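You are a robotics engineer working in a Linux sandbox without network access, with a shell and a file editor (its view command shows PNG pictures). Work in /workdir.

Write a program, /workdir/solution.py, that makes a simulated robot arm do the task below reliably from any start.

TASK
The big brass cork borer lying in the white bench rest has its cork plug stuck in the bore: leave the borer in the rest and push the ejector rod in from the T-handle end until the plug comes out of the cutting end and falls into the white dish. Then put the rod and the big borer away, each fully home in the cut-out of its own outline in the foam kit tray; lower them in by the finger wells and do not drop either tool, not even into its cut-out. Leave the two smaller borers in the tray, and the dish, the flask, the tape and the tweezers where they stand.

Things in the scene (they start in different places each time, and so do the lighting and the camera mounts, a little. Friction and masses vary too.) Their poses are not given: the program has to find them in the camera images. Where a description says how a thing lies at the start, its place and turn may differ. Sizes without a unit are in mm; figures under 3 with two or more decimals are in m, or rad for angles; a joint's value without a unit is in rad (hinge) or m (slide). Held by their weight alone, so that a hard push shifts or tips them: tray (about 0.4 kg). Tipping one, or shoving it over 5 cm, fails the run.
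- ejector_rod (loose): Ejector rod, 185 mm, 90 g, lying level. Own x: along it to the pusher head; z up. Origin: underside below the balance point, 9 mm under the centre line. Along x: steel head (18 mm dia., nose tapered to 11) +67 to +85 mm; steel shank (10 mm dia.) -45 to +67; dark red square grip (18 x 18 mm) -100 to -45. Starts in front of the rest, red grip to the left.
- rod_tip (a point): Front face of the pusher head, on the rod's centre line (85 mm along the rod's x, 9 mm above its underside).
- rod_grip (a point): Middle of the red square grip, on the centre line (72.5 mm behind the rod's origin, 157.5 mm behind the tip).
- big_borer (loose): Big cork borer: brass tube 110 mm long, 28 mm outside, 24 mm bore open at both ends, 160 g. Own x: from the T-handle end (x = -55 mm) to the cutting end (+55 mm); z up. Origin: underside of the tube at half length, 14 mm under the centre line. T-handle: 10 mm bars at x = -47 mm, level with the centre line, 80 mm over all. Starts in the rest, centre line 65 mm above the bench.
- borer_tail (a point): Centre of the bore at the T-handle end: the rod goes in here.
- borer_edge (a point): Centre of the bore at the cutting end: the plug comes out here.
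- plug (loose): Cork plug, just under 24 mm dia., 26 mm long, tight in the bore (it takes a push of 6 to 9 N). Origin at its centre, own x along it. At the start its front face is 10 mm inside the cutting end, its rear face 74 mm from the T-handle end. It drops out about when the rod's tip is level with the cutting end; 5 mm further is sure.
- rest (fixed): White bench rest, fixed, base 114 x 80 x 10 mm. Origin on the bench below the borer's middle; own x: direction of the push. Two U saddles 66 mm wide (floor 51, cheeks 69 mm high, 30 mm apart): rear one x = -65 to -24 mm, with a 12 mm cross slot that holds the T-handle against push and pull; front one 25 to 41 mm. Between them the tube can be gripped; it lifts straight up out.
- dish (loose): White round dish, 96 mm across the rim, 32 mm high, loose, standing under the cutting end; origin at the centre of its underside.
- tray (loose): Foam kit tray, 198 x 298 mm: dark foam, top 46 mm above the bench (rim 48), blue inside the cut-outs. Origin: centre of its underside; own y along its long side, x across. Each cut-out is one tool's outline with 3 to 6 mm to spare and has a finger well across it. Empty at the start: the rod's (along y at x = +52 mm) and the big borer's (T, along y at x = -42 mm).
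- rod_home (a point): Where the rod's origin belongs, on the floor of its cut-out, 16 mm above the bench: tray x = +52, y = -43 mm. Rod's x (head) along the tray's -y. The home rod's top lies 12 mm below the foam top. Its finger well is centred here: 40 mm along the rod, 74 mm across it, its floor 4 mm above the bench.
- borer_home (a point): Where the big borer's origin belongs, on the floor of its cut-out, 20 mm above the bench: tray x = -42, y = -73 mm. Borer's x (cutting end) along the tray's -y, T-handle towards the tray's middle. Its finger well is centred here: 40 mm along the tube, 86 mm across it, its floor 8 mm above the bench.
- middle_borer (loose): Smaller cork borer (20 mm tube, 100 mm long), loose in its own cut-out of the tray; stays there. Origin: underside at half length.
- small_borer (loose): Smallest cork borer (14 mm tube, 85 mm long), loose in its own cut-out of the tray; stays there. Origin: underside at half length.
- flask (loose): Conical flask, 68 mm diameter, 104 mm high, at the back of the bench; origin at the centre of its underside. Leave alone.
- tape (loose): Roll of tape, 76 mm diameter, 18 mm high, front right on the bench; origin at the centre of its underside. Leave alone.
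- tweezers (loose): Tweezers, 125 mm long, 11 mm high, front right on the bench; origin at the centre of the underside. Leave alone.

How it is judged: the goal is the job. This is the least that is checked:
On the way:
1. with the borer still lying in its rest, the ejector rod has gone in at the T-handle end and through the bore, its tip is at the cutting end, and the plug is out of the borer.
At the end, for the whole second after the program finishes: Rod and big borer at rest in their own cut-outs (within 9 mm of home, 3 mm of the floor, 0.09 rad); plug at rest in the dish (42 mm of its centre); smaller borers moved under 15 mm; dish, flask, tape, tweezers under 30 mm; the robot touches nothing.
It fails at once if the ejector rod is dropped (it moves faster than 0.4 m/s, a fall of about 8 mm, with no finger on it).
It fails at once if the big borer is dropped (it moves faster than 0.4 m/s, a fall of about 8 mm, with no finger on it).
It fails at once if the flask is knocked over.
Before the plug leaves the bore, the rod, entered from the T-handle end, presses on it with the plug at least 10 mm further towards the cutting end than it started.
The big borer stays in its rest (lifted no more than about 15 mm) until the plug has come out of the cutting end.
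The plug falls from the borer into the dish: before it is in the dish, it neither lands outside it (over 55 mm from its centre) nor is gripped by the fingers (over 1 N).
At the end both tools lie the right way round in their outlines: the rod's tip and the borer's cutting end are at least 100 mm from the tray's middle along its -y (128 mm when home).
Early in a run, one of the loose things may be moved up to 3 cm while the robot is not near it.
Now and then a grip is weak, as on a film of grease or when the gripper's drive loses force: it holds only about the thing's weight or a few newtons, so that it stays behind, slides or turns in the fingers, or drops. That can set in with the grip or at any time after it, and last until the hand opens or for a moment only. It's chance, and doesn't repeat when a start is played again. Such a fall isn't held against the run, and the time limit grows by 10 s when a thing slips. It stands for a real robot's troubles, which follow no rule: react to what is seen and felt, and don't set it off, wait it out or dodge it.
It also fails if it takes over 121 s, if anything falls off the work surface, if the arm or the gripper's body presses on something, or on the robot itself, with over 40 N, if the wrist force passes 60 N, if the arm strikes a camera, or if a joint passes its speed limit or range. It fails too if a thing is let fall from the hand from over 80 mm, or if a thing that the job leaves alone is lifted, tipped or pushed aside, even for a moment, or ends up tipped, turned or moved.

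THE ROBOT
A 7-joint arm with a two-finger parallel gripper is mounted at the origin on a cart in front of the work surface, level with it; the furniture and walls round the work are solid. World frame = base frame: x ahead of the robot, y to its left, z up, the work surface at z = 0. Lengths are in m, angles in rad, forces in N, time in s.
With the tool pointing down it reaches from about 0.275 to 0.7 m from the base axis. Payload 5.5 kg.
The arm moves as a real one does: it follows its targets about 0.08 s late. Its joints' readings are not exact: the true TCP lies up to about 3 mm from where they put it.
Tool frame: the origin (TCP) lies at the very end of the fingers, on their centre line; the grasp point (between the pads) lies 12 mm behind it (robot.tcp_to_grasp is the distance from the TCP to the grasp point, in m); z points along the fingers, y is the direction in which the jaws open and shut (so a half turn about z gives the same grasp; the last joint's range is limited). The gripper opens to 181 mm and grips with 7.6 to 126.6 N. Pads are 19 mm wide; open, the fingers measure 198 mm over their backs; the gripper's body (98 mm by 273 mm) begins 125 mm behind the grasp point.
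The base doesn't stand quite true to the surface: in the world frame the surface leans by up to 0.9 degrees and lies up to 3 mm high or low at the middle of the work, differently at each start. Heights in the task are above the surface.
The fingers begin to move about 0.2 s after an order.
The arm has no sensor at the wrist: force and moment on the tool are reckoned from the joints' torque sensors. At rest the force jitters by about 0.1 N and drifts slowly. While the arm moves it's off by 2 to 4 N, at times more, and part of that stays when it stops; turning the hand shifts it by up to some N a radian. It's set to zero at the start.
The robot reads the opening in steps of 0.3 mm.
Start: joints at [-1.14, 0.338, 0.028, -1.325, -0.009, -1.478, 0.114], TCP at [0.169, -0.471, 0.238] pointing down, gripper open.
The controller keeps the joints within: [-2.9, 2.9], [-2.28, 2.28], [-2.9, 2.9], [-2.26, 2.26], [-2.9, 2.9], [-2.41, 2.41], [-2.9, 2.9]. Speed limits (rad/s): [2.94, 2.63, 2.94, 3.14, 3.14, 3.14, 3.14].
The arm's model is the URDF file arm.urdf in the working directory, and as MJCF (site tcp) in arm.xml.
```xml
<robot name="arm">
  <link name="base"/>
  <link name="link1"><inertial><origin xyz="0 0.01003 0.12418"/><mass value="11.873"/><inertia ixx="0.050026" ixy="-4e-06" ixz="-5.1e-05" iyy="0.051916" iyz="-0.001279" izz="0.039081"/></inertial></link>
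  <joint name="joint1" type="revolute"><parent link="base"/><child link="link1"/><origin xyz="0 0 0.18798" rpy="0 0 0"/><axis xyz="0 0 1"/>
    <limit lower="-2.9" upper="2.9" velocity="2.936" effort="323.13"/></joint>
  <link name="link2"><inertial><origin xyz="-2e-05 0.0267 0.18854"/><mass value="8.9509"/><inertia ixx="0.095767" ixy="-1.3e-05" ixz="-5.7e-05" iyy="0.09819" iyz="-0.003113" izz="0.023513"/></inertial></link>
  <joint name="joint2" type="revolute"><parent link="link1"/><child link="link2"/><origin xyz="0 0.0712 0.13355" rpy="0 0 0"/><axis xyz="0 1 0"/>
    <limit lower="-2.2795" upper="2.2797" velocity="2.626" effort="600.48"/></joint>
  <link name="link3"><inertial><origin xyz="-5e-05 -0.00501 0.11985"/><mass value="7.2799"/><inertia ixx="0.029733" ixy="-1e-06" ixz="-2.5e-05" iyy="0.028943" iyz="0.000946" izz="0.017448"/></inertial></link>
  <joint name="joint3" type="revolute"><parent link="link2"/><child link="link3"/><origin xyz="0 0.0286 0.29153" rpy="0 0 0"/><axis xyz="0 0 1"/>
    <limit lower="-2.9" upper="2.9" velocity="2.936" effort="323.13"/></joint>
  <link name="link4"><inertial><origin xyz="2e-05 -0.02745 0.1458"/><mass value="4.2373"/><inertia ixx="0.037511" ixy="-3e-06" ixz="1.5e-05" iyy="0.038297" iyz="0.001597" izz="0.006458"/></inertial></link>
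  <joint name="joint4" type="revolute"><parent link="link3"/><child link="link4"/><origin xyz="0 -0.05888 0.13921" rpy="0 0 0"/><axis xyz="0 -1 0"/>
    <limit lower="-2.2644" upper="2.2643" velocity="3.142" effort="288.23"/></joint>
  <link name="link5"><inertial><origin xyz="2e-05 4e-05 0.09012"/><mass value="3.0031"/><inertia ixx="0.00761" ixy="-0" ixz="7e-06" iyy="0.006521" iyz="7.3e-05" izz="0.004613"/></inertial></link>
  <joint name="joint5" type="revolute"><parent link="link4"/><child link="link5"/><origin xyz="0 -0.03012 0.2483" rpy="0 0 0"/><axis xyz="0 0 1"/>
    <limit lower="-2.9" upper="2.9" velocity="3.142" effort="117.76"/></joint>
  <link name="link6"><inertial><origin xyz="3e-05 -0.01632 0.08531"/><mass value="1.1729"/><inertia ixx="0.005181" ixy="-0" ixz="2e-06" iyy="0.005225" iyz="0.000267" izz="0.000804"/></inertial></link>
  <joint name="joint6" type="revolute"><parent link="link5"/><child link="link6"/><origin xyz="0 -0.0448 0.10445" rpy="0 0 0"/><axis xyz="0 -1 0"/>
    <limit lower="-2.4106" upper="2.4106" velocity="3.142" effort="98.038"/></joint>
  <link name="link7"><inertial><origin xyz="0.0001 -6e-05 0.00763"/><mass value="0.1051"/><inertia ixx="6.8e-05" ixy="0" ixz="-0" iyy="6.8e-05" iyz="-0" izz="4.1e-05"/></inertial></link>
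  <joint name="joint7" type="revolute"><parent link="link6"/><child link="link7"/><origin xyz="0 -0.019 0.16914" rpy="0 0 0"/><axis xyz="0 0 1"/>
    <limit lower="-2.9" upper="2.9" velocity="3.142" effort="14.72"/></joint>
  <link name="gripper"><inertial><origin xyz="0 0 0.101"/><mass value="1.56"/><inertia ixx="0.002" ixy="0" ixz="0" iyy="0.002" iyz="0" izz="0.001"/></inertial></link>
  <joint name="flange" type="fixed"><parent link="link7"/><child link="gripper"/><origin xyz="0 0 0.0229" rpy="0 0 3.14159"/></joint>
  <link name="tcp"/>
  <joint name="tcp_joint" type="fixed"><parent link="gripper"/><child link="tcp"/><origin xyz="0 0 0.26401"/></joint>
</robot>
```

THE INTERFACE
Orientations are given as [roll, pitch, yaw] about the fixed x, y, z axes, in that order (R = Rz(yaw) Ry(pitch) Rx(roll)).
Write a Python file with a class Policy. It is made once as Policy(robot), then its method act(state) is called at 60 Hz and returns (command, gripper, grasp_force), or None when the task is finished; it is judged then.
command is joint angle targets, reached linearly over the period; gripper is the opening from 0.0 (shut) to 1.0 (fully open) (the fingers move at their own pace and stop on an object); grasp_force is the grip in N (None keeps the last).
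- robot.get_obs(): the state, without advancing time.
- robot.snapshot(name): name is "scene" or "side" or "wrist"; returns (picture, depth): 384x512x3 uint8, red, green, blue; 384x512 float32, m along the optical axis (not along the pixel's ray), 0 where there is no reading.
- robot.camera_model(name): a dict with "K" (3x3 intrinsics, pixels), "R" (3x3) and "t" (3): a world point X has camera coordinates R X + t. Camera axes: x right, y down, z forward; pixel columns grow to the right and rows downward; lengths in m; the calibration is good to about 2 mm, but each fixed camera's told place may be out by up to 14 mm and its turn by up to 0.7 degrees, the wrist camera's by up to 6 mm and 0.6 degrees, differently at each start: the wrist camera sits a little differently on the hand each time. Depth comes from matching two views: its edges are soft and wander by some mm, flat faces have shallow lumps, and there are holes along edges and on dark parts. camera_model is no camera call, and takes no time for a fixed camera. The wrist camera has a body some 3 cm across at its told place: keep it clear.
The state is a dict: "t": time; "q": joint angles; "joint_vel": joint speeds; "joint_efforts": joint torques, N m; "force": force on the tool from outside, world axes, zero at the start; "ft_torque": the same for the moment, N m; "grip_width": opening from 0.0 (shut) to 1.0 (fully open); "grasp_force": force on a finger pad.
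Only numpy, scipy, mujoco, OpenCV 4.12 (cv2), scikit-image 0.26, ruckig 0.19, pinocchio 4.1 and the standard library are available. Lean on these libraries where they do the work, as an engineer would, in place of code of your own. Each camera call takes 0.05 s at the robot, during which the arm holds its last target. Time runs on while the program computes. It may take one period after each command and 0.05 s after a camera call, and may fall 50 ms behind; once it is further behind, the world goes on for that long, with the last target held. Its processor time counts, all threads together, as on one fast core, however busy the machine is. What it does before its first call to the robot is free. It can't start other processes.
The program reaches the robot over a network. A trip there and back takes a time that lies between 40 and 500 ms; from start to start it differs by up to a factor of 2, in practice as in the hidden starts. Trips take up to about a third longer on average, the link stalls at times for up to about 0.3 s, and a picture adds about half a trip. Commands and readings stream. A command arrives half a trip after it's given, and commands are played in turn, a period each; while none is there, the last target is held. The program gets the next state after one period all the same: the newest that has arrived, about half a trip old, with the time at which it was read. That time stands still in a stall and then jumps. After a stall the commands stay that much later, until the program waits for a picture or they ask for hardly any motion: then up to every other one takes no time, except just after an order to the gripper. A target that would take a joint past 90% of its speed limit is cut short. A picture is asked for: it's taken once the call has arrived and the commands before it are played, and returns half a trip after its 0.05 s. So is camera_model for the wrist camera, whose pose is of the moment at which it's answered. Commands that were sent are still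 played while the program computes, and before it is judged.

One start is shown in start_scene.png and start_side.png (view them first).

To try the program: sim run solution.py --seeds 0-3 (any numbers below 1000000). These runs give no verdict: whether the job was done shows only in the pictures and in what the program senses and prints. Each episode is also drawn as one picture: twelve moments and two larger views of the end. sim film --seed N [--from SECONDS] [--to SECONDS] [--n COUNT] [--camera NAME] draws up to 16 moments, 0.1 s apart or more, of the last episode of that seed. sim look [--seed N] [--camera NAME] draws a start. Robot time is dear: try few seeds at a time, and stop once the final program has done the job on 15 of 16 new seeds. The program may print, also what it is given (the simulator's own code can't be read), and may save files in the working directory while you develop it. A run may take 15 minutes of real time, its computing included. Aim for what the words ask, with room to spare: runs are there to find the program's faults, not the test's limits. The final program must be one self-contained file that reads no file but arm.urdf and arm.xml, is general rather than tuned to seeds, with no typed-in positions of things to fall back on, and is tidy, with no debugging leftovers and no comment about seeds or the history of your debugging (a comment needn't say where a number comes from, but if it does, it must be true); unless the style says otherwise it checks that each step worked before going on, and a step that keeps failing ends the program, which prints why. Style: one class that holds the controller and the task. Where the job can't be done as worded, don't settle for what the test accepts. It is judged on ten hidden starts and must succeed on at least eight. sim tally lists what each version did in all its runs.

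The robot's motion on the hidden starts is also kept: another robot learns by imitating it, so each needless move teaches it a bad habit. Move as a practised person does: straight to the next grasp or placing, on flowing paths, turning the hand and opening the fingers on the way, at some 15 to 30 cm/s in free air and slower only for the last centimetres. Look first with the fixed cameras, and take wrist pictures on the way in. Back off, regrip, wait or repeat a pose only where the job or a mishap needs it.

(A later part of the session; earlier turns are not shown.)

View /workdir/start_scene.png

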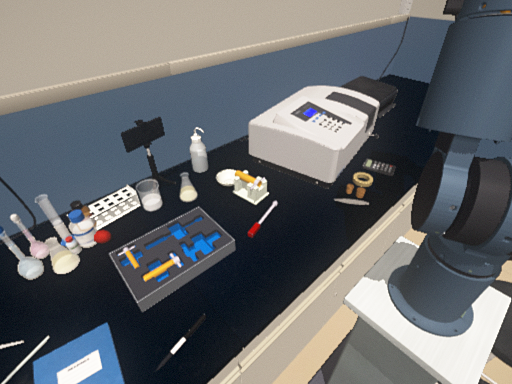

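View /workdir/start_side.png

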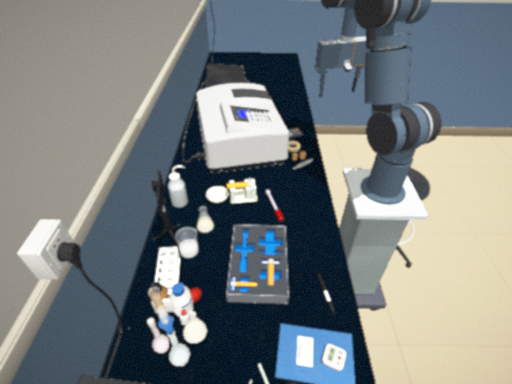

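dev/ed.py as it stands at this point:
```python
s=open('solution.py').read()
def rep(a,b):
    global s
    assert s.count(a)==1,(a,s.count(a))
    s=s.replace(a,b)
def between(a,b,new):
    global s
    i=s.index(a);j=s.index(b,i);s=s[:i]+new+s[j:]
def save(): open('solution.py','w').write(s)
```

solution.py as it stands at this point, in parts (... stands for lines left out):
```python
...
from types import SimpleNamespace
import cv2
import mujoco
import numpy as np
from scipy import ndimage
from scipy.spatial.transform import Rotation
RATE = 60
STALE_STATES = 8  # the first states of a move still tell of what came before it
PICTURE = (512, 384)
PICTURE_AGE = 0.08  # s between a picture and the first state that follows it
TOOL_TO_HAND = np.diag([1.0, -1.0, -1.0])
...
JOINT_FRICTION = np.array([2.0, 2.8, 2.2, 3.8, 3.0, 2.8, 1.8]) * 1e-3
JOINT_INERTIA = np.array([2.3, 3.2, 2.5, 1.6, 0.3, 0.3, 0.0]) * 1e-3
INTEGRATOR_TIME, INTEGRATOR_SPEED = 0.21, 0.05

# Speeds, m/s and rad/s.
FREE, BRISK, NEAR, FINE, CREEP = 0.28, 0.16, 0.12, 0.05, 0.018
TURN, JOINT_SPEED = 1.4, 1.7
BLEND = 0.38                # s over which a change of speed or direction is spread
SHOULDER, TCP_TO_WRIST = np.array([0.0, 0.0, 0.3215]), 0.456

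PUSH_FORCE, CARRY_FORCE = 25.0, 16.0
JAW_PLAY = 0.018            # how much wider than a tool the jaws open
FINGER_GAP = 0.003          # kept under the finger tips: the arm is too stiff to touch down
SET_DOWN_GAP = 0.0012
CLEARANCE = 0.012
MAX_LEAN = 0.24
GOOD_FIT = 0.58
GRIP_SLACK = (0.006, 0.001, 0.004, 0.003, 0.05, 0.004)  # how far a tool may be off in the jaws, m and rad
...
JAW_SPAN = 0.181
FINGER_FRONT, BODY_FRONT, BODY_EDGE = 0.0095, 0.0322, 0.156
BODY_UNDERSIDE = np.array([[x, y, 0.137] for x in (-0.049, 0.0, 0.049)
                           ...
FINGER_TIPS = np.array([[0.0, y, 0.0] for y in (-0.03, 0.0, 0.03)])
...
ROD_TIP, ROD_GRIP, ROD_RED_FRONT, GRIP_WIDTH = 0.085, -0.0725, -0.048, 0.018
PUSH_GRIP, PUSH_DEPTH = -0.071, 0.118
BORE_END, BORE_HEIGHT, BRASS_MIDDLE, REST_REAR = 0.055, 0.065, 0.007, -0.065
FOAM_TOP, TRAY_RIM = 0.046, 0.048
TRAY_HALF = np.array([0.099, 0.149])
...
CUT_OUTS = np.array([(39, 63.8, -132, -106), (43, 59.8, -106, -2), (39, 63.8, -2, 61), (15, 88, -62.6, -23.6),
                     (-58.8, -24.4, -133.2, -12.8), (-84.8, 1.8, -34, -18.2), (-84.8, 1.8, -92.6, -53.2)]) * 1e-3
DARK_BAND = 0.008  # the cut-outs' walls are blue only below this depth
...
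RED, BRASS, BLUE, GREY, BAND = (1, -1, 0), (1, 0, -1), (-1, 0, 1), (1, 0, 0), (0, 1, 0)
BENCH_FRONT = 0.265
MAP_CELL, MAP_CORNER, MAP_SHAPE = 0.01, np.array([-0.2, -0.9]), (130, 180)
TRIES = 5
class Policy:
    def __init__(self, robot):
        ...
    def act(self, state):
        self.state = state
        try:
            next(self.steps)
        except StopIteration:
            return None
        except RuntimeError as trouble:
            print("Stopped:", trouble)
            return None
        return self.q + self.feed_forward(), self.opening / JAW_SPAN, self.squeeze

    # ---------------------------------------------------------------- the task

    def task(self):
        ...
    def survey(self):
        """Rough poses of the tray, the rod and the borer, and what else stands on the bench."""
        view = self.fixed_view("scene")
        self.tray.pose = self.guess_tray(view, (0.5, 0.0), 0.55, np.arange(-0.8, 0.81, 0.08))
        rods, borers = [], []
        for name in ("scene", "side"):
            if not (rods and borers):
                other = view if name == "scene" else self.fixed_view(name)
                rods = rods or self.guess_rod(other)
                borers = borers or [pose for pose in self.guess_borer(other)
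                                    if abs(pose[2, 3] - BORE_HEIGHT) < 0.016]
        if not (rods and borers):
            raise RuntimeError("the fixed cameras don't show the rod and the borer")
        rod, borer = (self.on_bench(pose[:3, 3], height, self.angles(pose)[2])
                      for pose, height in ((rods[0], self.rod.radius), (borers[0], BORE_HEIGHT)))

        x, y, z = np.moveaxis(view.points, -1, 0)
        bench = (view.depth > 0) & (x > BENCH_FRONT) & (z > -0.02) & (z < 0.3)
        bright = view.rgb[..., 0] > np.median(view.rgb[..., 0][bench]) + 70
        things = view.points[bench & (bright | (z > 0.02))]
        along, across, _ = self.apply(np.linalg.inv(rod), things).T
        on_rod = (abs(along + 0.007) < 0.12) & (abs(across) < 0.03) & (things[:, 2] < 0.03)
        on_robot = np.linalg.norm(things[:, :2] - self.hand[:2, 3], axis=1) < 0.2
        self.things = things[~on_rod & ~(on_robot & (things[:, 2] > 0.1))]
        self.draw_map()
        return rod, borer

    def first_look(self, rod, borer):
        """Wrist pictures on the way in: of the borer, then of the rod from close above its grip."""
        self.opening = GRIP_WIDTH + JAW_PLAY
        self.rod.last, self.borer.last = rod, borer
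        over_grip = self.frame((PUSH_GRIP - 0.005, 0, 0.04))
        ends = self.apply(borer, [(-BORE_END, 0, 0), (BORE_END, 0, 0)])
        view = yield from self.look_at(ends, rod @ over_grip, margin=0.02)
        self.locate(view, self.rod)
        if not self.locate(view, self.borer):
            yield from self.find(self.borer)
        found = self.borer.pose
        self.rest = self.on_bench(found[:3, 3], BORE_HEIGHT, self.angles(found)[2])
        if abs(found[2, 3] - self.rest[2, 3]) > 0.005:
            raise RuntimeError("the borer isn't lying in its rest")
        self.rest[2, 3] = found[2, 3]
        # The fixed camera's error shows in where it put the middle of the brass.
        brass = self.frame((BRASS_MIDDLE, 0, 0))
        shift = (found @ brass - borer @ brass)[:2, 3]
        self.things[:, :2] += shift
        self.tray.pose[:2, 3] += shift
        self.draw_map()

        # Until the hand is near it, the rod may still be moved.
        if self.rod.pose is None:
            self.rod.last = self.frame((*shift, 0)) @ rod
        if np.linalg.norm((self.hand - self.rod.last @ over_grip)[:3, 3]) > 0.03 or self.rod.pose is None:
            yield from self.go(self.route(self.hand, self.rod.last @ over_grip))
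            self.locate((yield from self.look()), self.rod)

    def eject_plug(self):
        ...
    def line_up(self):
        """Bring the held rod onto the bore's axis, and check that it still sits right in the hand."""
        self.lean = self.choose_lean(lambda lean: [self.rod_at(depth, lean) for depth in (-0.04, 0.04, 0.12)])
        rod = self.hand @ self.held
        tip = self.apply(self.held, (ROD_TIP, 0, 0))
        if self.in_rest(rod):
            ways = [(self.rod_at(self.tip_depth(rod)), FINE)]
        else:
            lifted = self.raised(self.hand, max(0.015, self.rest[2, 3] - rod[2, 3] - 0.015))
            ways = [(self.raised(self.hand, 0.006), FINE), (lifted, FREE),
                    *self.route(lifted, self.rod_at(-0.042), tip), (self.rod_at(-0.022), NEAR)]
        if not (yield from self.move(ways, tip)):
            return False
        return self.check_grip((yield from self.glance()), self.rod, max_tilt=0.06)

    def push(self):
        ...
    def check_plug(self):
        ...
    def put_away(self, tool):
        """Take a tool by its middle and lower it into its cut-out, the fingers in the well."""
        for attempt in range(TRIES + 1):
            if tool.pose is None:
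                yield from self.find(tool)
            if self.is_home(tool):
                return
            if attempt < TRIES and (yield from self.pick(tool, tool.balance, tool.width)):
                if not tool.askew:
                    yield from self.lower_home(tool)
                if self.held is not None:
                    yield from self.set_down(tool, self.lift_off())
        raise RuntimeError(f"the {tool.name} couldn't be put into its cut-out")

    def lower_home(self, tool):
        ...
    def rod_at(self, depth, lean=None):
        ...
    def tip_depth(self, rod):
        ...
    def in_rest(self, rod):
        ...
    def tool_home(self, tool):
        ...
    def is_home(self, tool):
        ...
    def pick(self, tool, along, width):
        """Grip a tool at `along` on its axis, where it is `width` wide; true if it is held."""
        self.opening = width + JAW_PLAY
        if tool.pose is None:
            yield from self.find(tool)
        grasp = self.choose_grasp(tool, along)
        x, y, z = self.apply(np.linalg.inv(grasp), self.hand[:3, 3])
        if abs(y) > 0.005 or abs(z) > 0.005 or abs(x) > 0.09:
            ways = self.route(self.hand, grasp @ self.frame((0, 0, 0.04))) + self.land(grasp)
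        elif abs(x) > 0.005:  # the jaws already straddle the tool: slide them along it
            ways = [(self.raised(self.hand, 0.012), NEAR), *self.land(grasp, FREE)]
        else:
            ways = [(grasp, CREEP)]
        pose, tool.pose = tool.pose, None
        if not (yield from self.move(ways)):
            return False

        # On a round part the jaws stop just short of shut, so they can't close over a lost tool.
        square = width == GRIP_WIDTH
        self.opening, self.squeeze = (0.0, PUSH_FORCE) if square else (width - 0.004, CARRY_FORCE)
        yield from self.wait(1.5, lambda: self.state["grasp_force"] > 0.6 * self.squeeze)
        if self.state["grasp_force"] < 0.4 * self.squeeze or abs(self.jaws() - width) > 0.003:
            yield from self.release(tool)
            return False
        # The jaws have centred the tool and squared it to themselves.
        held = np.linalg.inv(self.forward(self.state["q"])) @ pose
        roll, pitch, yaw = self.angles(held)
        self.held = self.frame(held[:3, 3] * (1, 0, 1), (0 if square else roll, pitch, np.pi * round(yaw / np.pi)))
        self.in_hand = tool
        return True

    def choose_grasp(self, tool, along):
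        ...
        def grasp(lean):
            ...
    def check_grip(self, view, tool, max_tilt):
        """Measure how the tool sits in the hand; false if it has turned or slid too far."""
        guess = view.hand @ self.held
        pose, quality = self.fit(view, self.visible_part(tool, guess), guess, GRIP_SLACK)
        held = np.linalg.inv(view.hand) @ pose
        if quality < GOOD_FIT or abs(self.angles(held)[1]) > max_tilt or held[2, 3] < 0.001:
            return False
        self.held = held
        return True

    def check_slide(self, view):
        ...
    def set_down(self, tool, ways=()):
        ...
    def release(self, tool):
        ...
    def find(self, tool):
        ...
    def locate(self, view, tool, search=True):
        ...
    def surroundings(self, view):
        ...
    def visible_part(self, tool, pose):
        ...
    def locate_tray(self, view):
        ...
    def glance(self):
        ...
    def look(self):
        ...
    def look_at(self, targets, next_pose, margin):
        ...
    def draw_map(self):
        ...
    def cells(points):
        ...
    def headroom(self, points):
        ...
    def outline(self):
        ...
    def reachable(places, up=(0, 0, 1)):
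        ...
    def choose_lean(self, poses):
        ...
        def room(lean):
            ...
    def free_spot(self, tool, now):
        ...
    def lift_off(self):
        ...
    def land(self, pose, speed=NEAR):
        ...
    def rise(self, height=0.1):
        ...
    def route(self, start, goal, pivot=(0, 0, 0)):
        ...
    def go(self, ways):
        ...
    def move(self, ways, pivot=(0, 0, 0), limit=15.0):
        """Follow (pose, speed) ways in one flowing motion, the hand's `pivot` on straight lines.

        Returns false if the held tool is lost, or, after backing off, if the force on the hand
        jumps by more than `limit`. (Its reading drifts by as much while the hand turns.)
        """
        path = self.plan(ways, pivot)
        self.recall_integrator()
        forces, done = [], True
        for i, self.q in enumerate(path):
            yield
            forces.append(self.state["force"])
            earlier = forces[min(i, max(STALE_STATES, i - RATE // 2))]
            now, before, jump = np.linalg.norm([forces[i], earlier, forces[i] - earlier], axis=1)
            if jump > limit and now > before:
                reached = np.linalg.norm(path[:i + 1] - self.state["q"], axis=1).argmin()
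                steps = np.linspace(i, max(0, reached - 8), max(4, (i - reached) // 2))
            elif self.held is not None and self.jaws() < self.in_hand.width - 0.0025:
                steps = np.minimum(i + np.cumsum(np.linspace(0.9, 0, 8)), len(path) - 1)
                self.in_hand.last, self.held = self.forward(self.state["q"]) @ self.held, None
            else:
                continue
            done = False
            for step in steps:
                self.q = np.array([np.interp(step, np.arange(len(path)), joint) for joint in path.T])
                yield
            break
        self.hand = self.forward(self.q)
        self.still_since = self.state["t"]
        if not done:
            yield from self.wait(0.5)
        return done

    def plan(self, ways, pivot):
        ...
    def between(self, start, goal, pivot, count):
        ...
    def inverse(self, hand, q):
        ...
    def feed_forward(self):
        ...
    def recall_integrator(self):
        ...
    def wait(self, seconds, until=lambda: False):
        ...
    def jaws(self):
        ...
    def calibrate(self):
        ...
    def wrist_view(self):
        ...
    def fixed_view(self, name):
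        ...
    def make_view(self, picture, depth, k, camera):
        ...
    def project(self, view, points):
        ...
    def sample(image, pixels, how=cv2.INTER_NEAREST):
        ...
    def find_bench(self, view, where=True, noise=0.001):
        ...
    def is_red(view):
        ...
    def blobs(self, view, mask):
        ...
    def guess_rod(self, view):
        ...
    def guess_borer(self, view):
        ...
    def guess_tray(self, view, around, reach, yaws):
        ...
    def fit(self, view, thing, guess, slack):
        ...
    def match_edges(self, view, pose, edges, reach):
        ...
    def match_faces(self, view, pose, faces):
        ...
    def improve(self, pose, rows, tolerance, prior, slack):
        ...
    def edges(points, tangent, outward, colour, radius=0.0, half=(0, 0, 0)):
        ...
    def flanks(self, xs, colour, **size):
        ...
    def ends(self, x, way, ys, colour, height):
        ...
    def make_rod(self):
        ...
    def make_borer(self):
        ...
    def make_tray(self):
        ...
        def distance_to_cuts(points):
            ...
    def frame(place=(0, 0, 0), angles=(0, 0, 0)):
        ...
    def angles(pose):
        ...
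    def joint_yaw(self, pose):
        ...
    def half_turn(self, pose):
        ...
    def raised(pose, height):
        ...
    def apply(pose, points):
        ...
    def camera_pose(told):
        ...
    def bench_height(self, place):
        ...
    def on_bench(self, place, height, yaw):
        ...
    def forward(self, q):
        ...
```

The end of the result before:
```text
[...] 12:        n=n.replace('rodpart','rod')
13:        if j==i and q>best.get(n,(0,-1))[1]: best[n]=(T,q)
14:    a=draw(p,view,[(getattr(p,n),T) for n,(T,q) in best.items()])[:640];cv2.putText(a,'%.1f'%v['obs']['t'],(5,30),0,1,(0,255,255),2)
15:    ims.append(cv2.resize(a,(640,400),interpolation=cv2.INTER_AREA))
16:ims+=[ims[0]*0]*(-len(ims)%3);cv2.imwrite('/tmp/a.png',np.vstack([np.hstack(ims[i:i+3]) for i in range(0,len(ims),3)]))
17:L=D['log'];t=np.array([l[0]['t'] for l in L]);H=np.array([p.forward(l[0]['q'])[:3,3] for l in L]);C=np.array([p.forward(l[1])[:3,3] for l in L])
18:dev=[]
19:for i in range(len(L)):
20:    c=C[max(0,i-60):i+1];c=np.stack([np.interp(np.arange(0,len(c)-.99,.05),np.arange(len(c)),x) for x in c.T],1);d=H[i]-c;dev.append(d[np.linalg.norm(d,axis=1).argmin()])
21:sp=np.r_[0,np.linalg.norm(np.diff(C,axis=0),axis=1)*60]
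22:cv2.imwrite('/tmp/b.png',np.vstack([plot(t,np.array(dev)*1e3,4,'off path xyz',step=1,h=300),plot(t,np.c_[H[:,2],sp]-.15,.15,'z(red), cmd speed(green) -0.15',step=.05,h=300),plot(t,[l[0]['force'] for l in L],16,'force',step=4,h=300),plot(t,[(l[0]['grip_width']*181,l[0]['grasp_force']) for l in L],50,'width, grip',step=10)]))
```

```bash
cd /workdir && cat > /tmp/m.py <<'E'
import pickle,glob,numpy as np
from scipy.spatial.transform import Rotation as R
np.set_printoptions(precision=1,suppress=True,linewidth=200)
six=lambda T:np.r_[T[:3,3],R.from_matrix(T[:3,:3]).as_euler('xyz')]*1e3
d=pickle.load(open('dev/r_22232082815.pkl','rb'))
for j,n,T,q,g in d['fits'][:12]: print(j,n,round(q,2),six(np.linalg.inv(g)@T))
for f in sorted(glob.glob('dev/old/r_*.pkl')):
    try: d=pickle.load(open(f,'rb'))
    except Exception: continue
    g=[e for e in d['ev'] if e[2][0]=='grip' and e[2][2][0]>50]
    L=d['log']
    print(f,[(e[2][1],round(e[2][2][4],1),round(e[2][3][4],1),round(e[2][3][2]-e[2][2][2],1)) for e in g])
E
python /tmp/m.py
```

View /tmp/b.png

```text
2 rod 0.27 [ -0.8   8.7 -15.3   0.1 -12.  -15.9]
2 rod 0.92 [ -4.   -3.3  -1.   -0.1   2.5 -19.7]
2 borer 0.53 [   0.     1.3   -0.2 -240.6    9.8  146.9]
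2 borer 0.53 [ 1.2 -1.7 -0.4 -4.1 15.9 -0.9]
2 borer 0.98 [-0.7  1.8 -0.6 -5.9 -5.6 -1. ]
3 rod 0.95 [ 0.4 -0.4  0.2  0.  -2.8  0.9]
3 rod 0.95 [ -0.9  -0.8   0.3   0.   -0.3 -18.8]
4 rod 0.95 [-0.   0.1 -1.5 -0.  21.1 -0.3]
5 rod 0.97 [-2.3  0.8 -0.9  0.  -0.4 -1.9]
6 rod 0.96 [-0.1  0.1 -0.3 -0.   2.3 -0.4]
7 rodpart 0.96 [ 0.1  0.  -0.4  0.   6.1 -0.1]
7 rodpart 0.96 [-1.7  0.  -0.2 -0.   4.5 -0.1]
dev/old/r_21980996.pkl [(True, np.float64(-0.0), np.float64(0.0), np.float64(-0.3))]
dev/old/r_22020620.pkl [(True, np.float64(-0.0), np.float64(0.7), np.float64(-0.3))]
dev/old/r_22020629.pkl [(True, np.float64(0.2), np.float64(2.6), np.float64(-0.1))]
dev/old/r_22020634.pkl []
dev/old/r_22020637.pkl [(True, np.float64(0.2), np.float64(2.7), np.float64(0.1))]
dev/old/r_22079422.pkl [(True, np.float64(0.1), np.float64(3.2), np.float64(0.0))]
dev/old/r_22079434.pkl [(True, np.float64(0.2), np.float64(3.8), np.float64(-0.1))]
dev/old/r_22108763002.pkl [(True, np.float64(-0.6), np.float64(2.0), np.float64(-0.2))]
dev/old/r_22108777223.pkl [(True, np.float64(-0.4), np.float64(1.1), np.float64(-0.5))]
dev/old/r_22108848557.pkl [(True, np.float64(-0.4), np.float64(2.6), np.float64(-0.1))]
dev/old/r_22108850335.pkl [(True, np.float64(0.5), np.float64(2.5), np.float64(-0.0))]
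dev/old/r_22121662882.pkl [(True, np.float64(-0.2), np.float64(4.3), np.float64(-0.3))]
dev/old/r_22122296858.pkl [(True, np.float64(-0.1), np.float64(2.5), np.float64(-0.1))]
dev/old/r_22148058753.pkl [(True, np.float64(-0.1), np.float64(4.2), np.float64(0.1)), (True, np.float64(1.4), np.float64(-2.5), np.float64(0.6))]
dev/old/r_22178457349.pkl [(True, np.float64(0.0), np.float64(3.0), np.float64(-0.1)), (True, np.float64(1.5), np.float64(4.5), np.float64(0.0)), (True, np.float64(1.3), np.float64(12.2), np.float64(-0.5))]
dev/old/r_22208931733.pkl [(True, np.float64(0.2), np.float64(1.4), np.float64(-0.0))]
```

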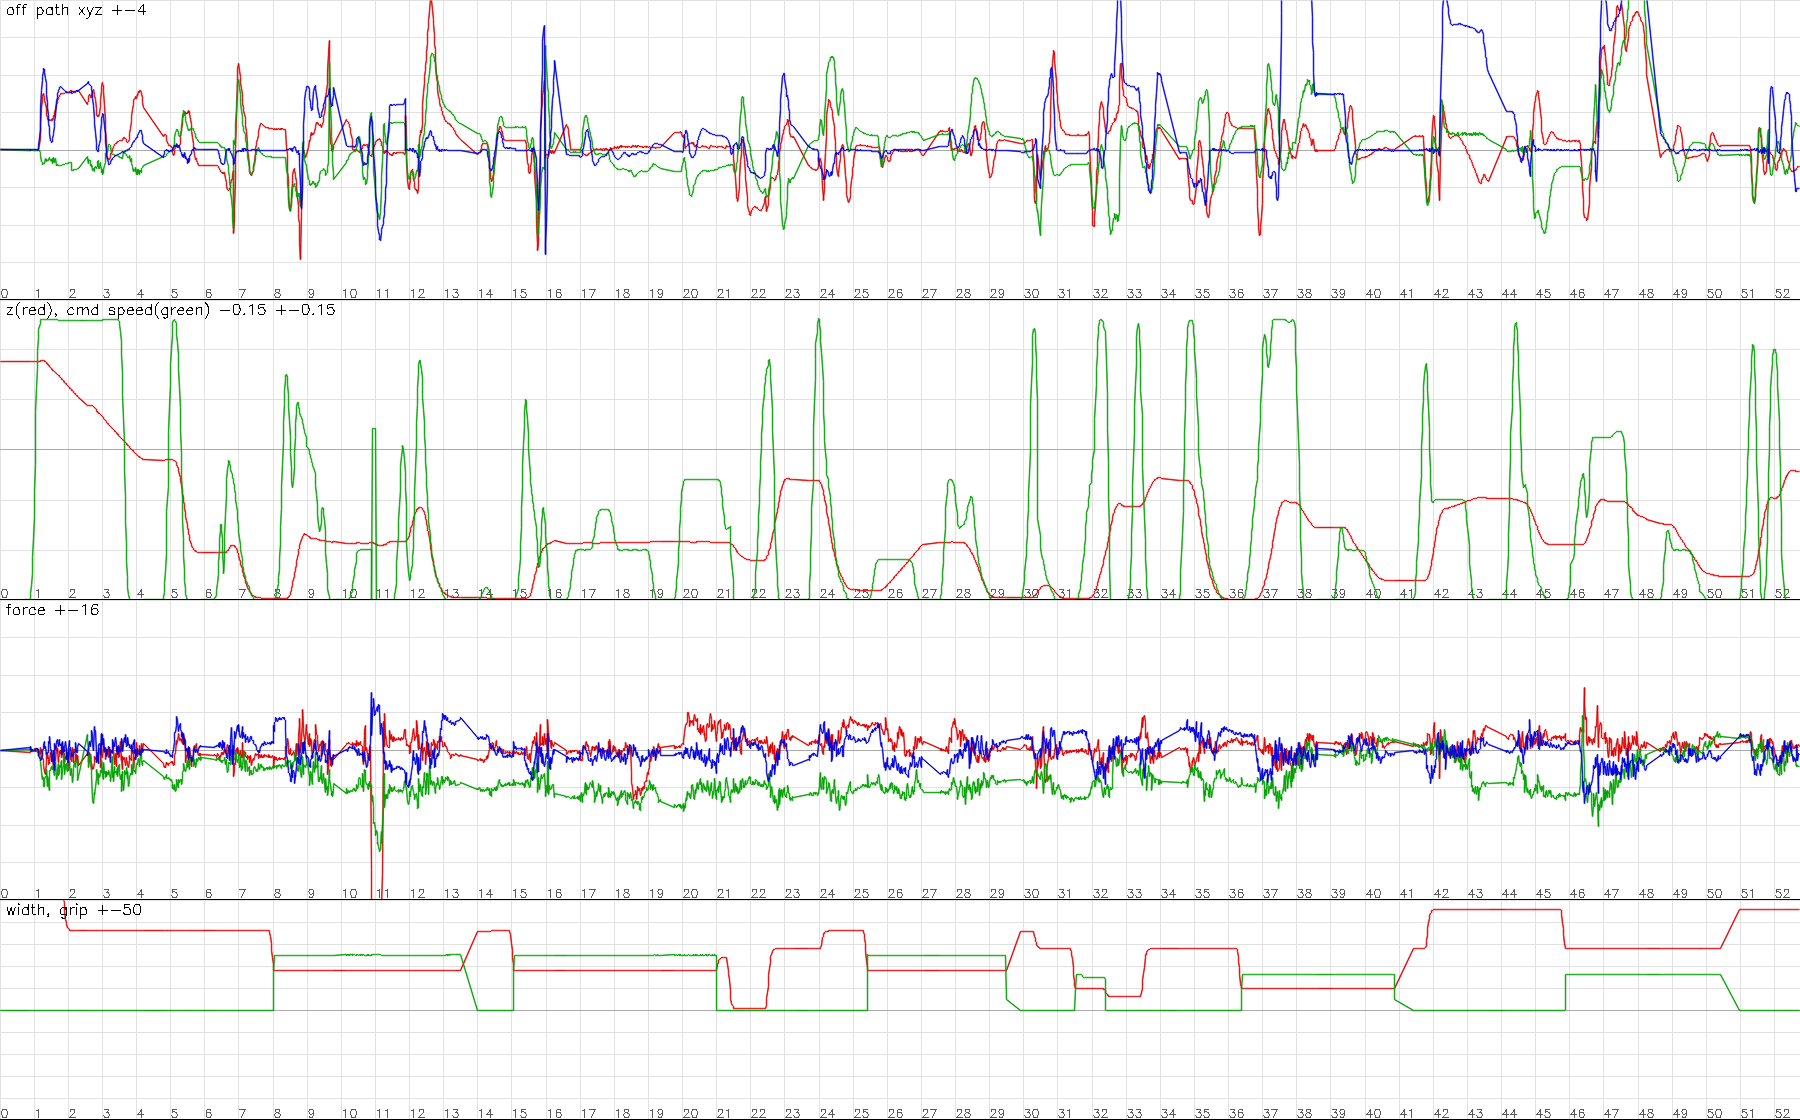

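```bash
cd /workdir && python - <<'E'
import sys;sys.path.insert(0,'dev')
from ed import *
rep('''PUSH_FORCE, CARRY_FORCE = 25.0, 16.0
''','''PUSH_FORCE, CARRY_FORCE = 20.0, 16.0  # light grips: a blocked tool slides before the wrist is overloaded
''')
rep('''        return self.check_grip((yield from self.glance()), self.rod, max_tilt=0.06)
''','''        for _ in range(3):  # a rod that has sagged may still be sagging
            slope = self.angles(self.held)[1]
            if not self.check_grip((yield from self.glance()), self.rod, max_tilt=0.06):
                break
            if abs(self.angles(self.held)[1] - slope) < 0.015:
                return True
        return False
''')
rep('''            print("Stopped:", trouble)
''','''            self.report(f"stopped, because {trouble}")
''')
rep('''        return self.q + self.feed_forward(), self.opening / JAW_SPAN, self.squeeze
''','''        return self.q + self.feed_forward(), self.opening / JAW_SPAN, self.squeeze

    def report(self, news):
        print(f"{self.state['t']:.1f} s: {news}")
''')
rep('''> 1e-4:
                return
''','''> 1e-4:
                self.report("the plug is in the dish")
                return
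''')
rep('''            if self.is_home(tool):
                return
''','''            if self.is_home(tool):
                self.report(f"the {tool.name} is in its cut-out")
                return
''')
rep('''or held[2, 3] < 0.001:
            return False
''','''or held[2, 3] < 0.001:
            self.report(f"the {tool.name} has shifted in the fingers")
            return False
''')
rep('''            if jump > limit and now > before:
''','''            if jump > limit and now > before:
                self.report("the hand met resistance")
''')
rep('''self.in_hand.width - 0.0025:
''','''self.in_hand.width - 0.0025:
                self.report(f"the {self.in_hand.name} slipped out of the fingers")
''')
rep('''abs(self.jaws() - width) > 0.003:
''','''abs(self.jaws() - width) > 0.003:
            self.report(f"the jaws didn't get hold of the {tool.name}")
''')
save()
E
grep -n "RuntimeError(" solution.py; mv dev/r_*.pkl dev/old/; sim run solution.py --seeds 100-103
```

```text
131:            raise RuntimeError("the fixed cameras don't show the rod and the borer")
159:            raise RuntimeError("the borer isn't lying in its rest")
190:        raise RuntimeError("the rod couldn't be pushed through the borer and drawn out again")
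249:        raise RuntimeError("the plug isn't in the dish")
264:        raise RuntimeError(f"the {tool.name} couldn't be put into its cut-out")
357:            raise RuntimeError(f"there is no room for the fingers beside the {tool.name}")
398:                raise RuntimeError(f"something is in the way of setting the {tool.name} down")
429:        raise RuntimeError(f"the {tool.name} can't be found")
471:            raise RuntimeError("the tray's cut-outs can't be made out")
499:            raise RuntimeError("there is no place to look from")
586:            raise RuntimeError(f"there is no free place for the {tool.name}")
627:            raise RuntimeError("the hand ran into something")
704:            raise RuntimeError("a pose is out of the arm's reach")
746:            raise RuntimeError("the wrist camera doesn't see the hand")
seed 100: ran (42.48 s, 0.57 s of it while the program computed)
  peaks (forces smoothed over 0.04 s; joint_speed as a share of its limit): {'wrist_N': 34.45, 'joint_speed': 0.54}
  printed:
    23.8 s: the rod is in its cut-out
    26.6 s: the plug is in the dish
    29.2 s: the hand met resistance
    40.0 s: the borer is in its cut-out
seed 101: ran (38.08 s, 0.51 s of it while the program computed)
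  peaks (forces smoothed over 0.04 s; joint_speed as a share of its limit): {'wrist_N': 5.87, 'joint_speed': 0.54}
  printed:
    25.3 s: the rod is in its cut-out
    28.1 s: the plug is in the dish
    35.6 s: the borer is in its cut-out
seed 102: ran (39.63 s, 0.49 s of it while the program computed)
  peaks (forces smoothed over 0.04 s; joint_speed as a share of its limit): {'wrist_N': 7.43, 'joint_speed': 0.54}
  printed:
    23.3 s: the rod is in its cut-out
    25.8 s: the plug is in the dish
    28.6 s: the borer slipped out of the fingers
    37.4 s: the borer is in its cut-out
seed 103: ran (37.43 s, 0.53 s of it while the program computed)
  peaks (forces smoothed over 0.04 s; joint_speed as a share of its limit): {'wrist_N': 4.52, 'joint_speed': 0.54}
  printed:
    24.9 s: the rod is in its cut-out
    27.8 s: the plug is in the dish
    35.1 s: the borer is in its cut-out
seed 100 drawn, picture: /workdir/pics/film_32_100.png
seed 101 drawn, picture: /workdir/pics/film_32_101.png
seed 102 drawn, picture: /workdir/pics/film_32_102.png
seed 103 drawn, picture: /workdir/pics/film_32_103.png
4 run
```

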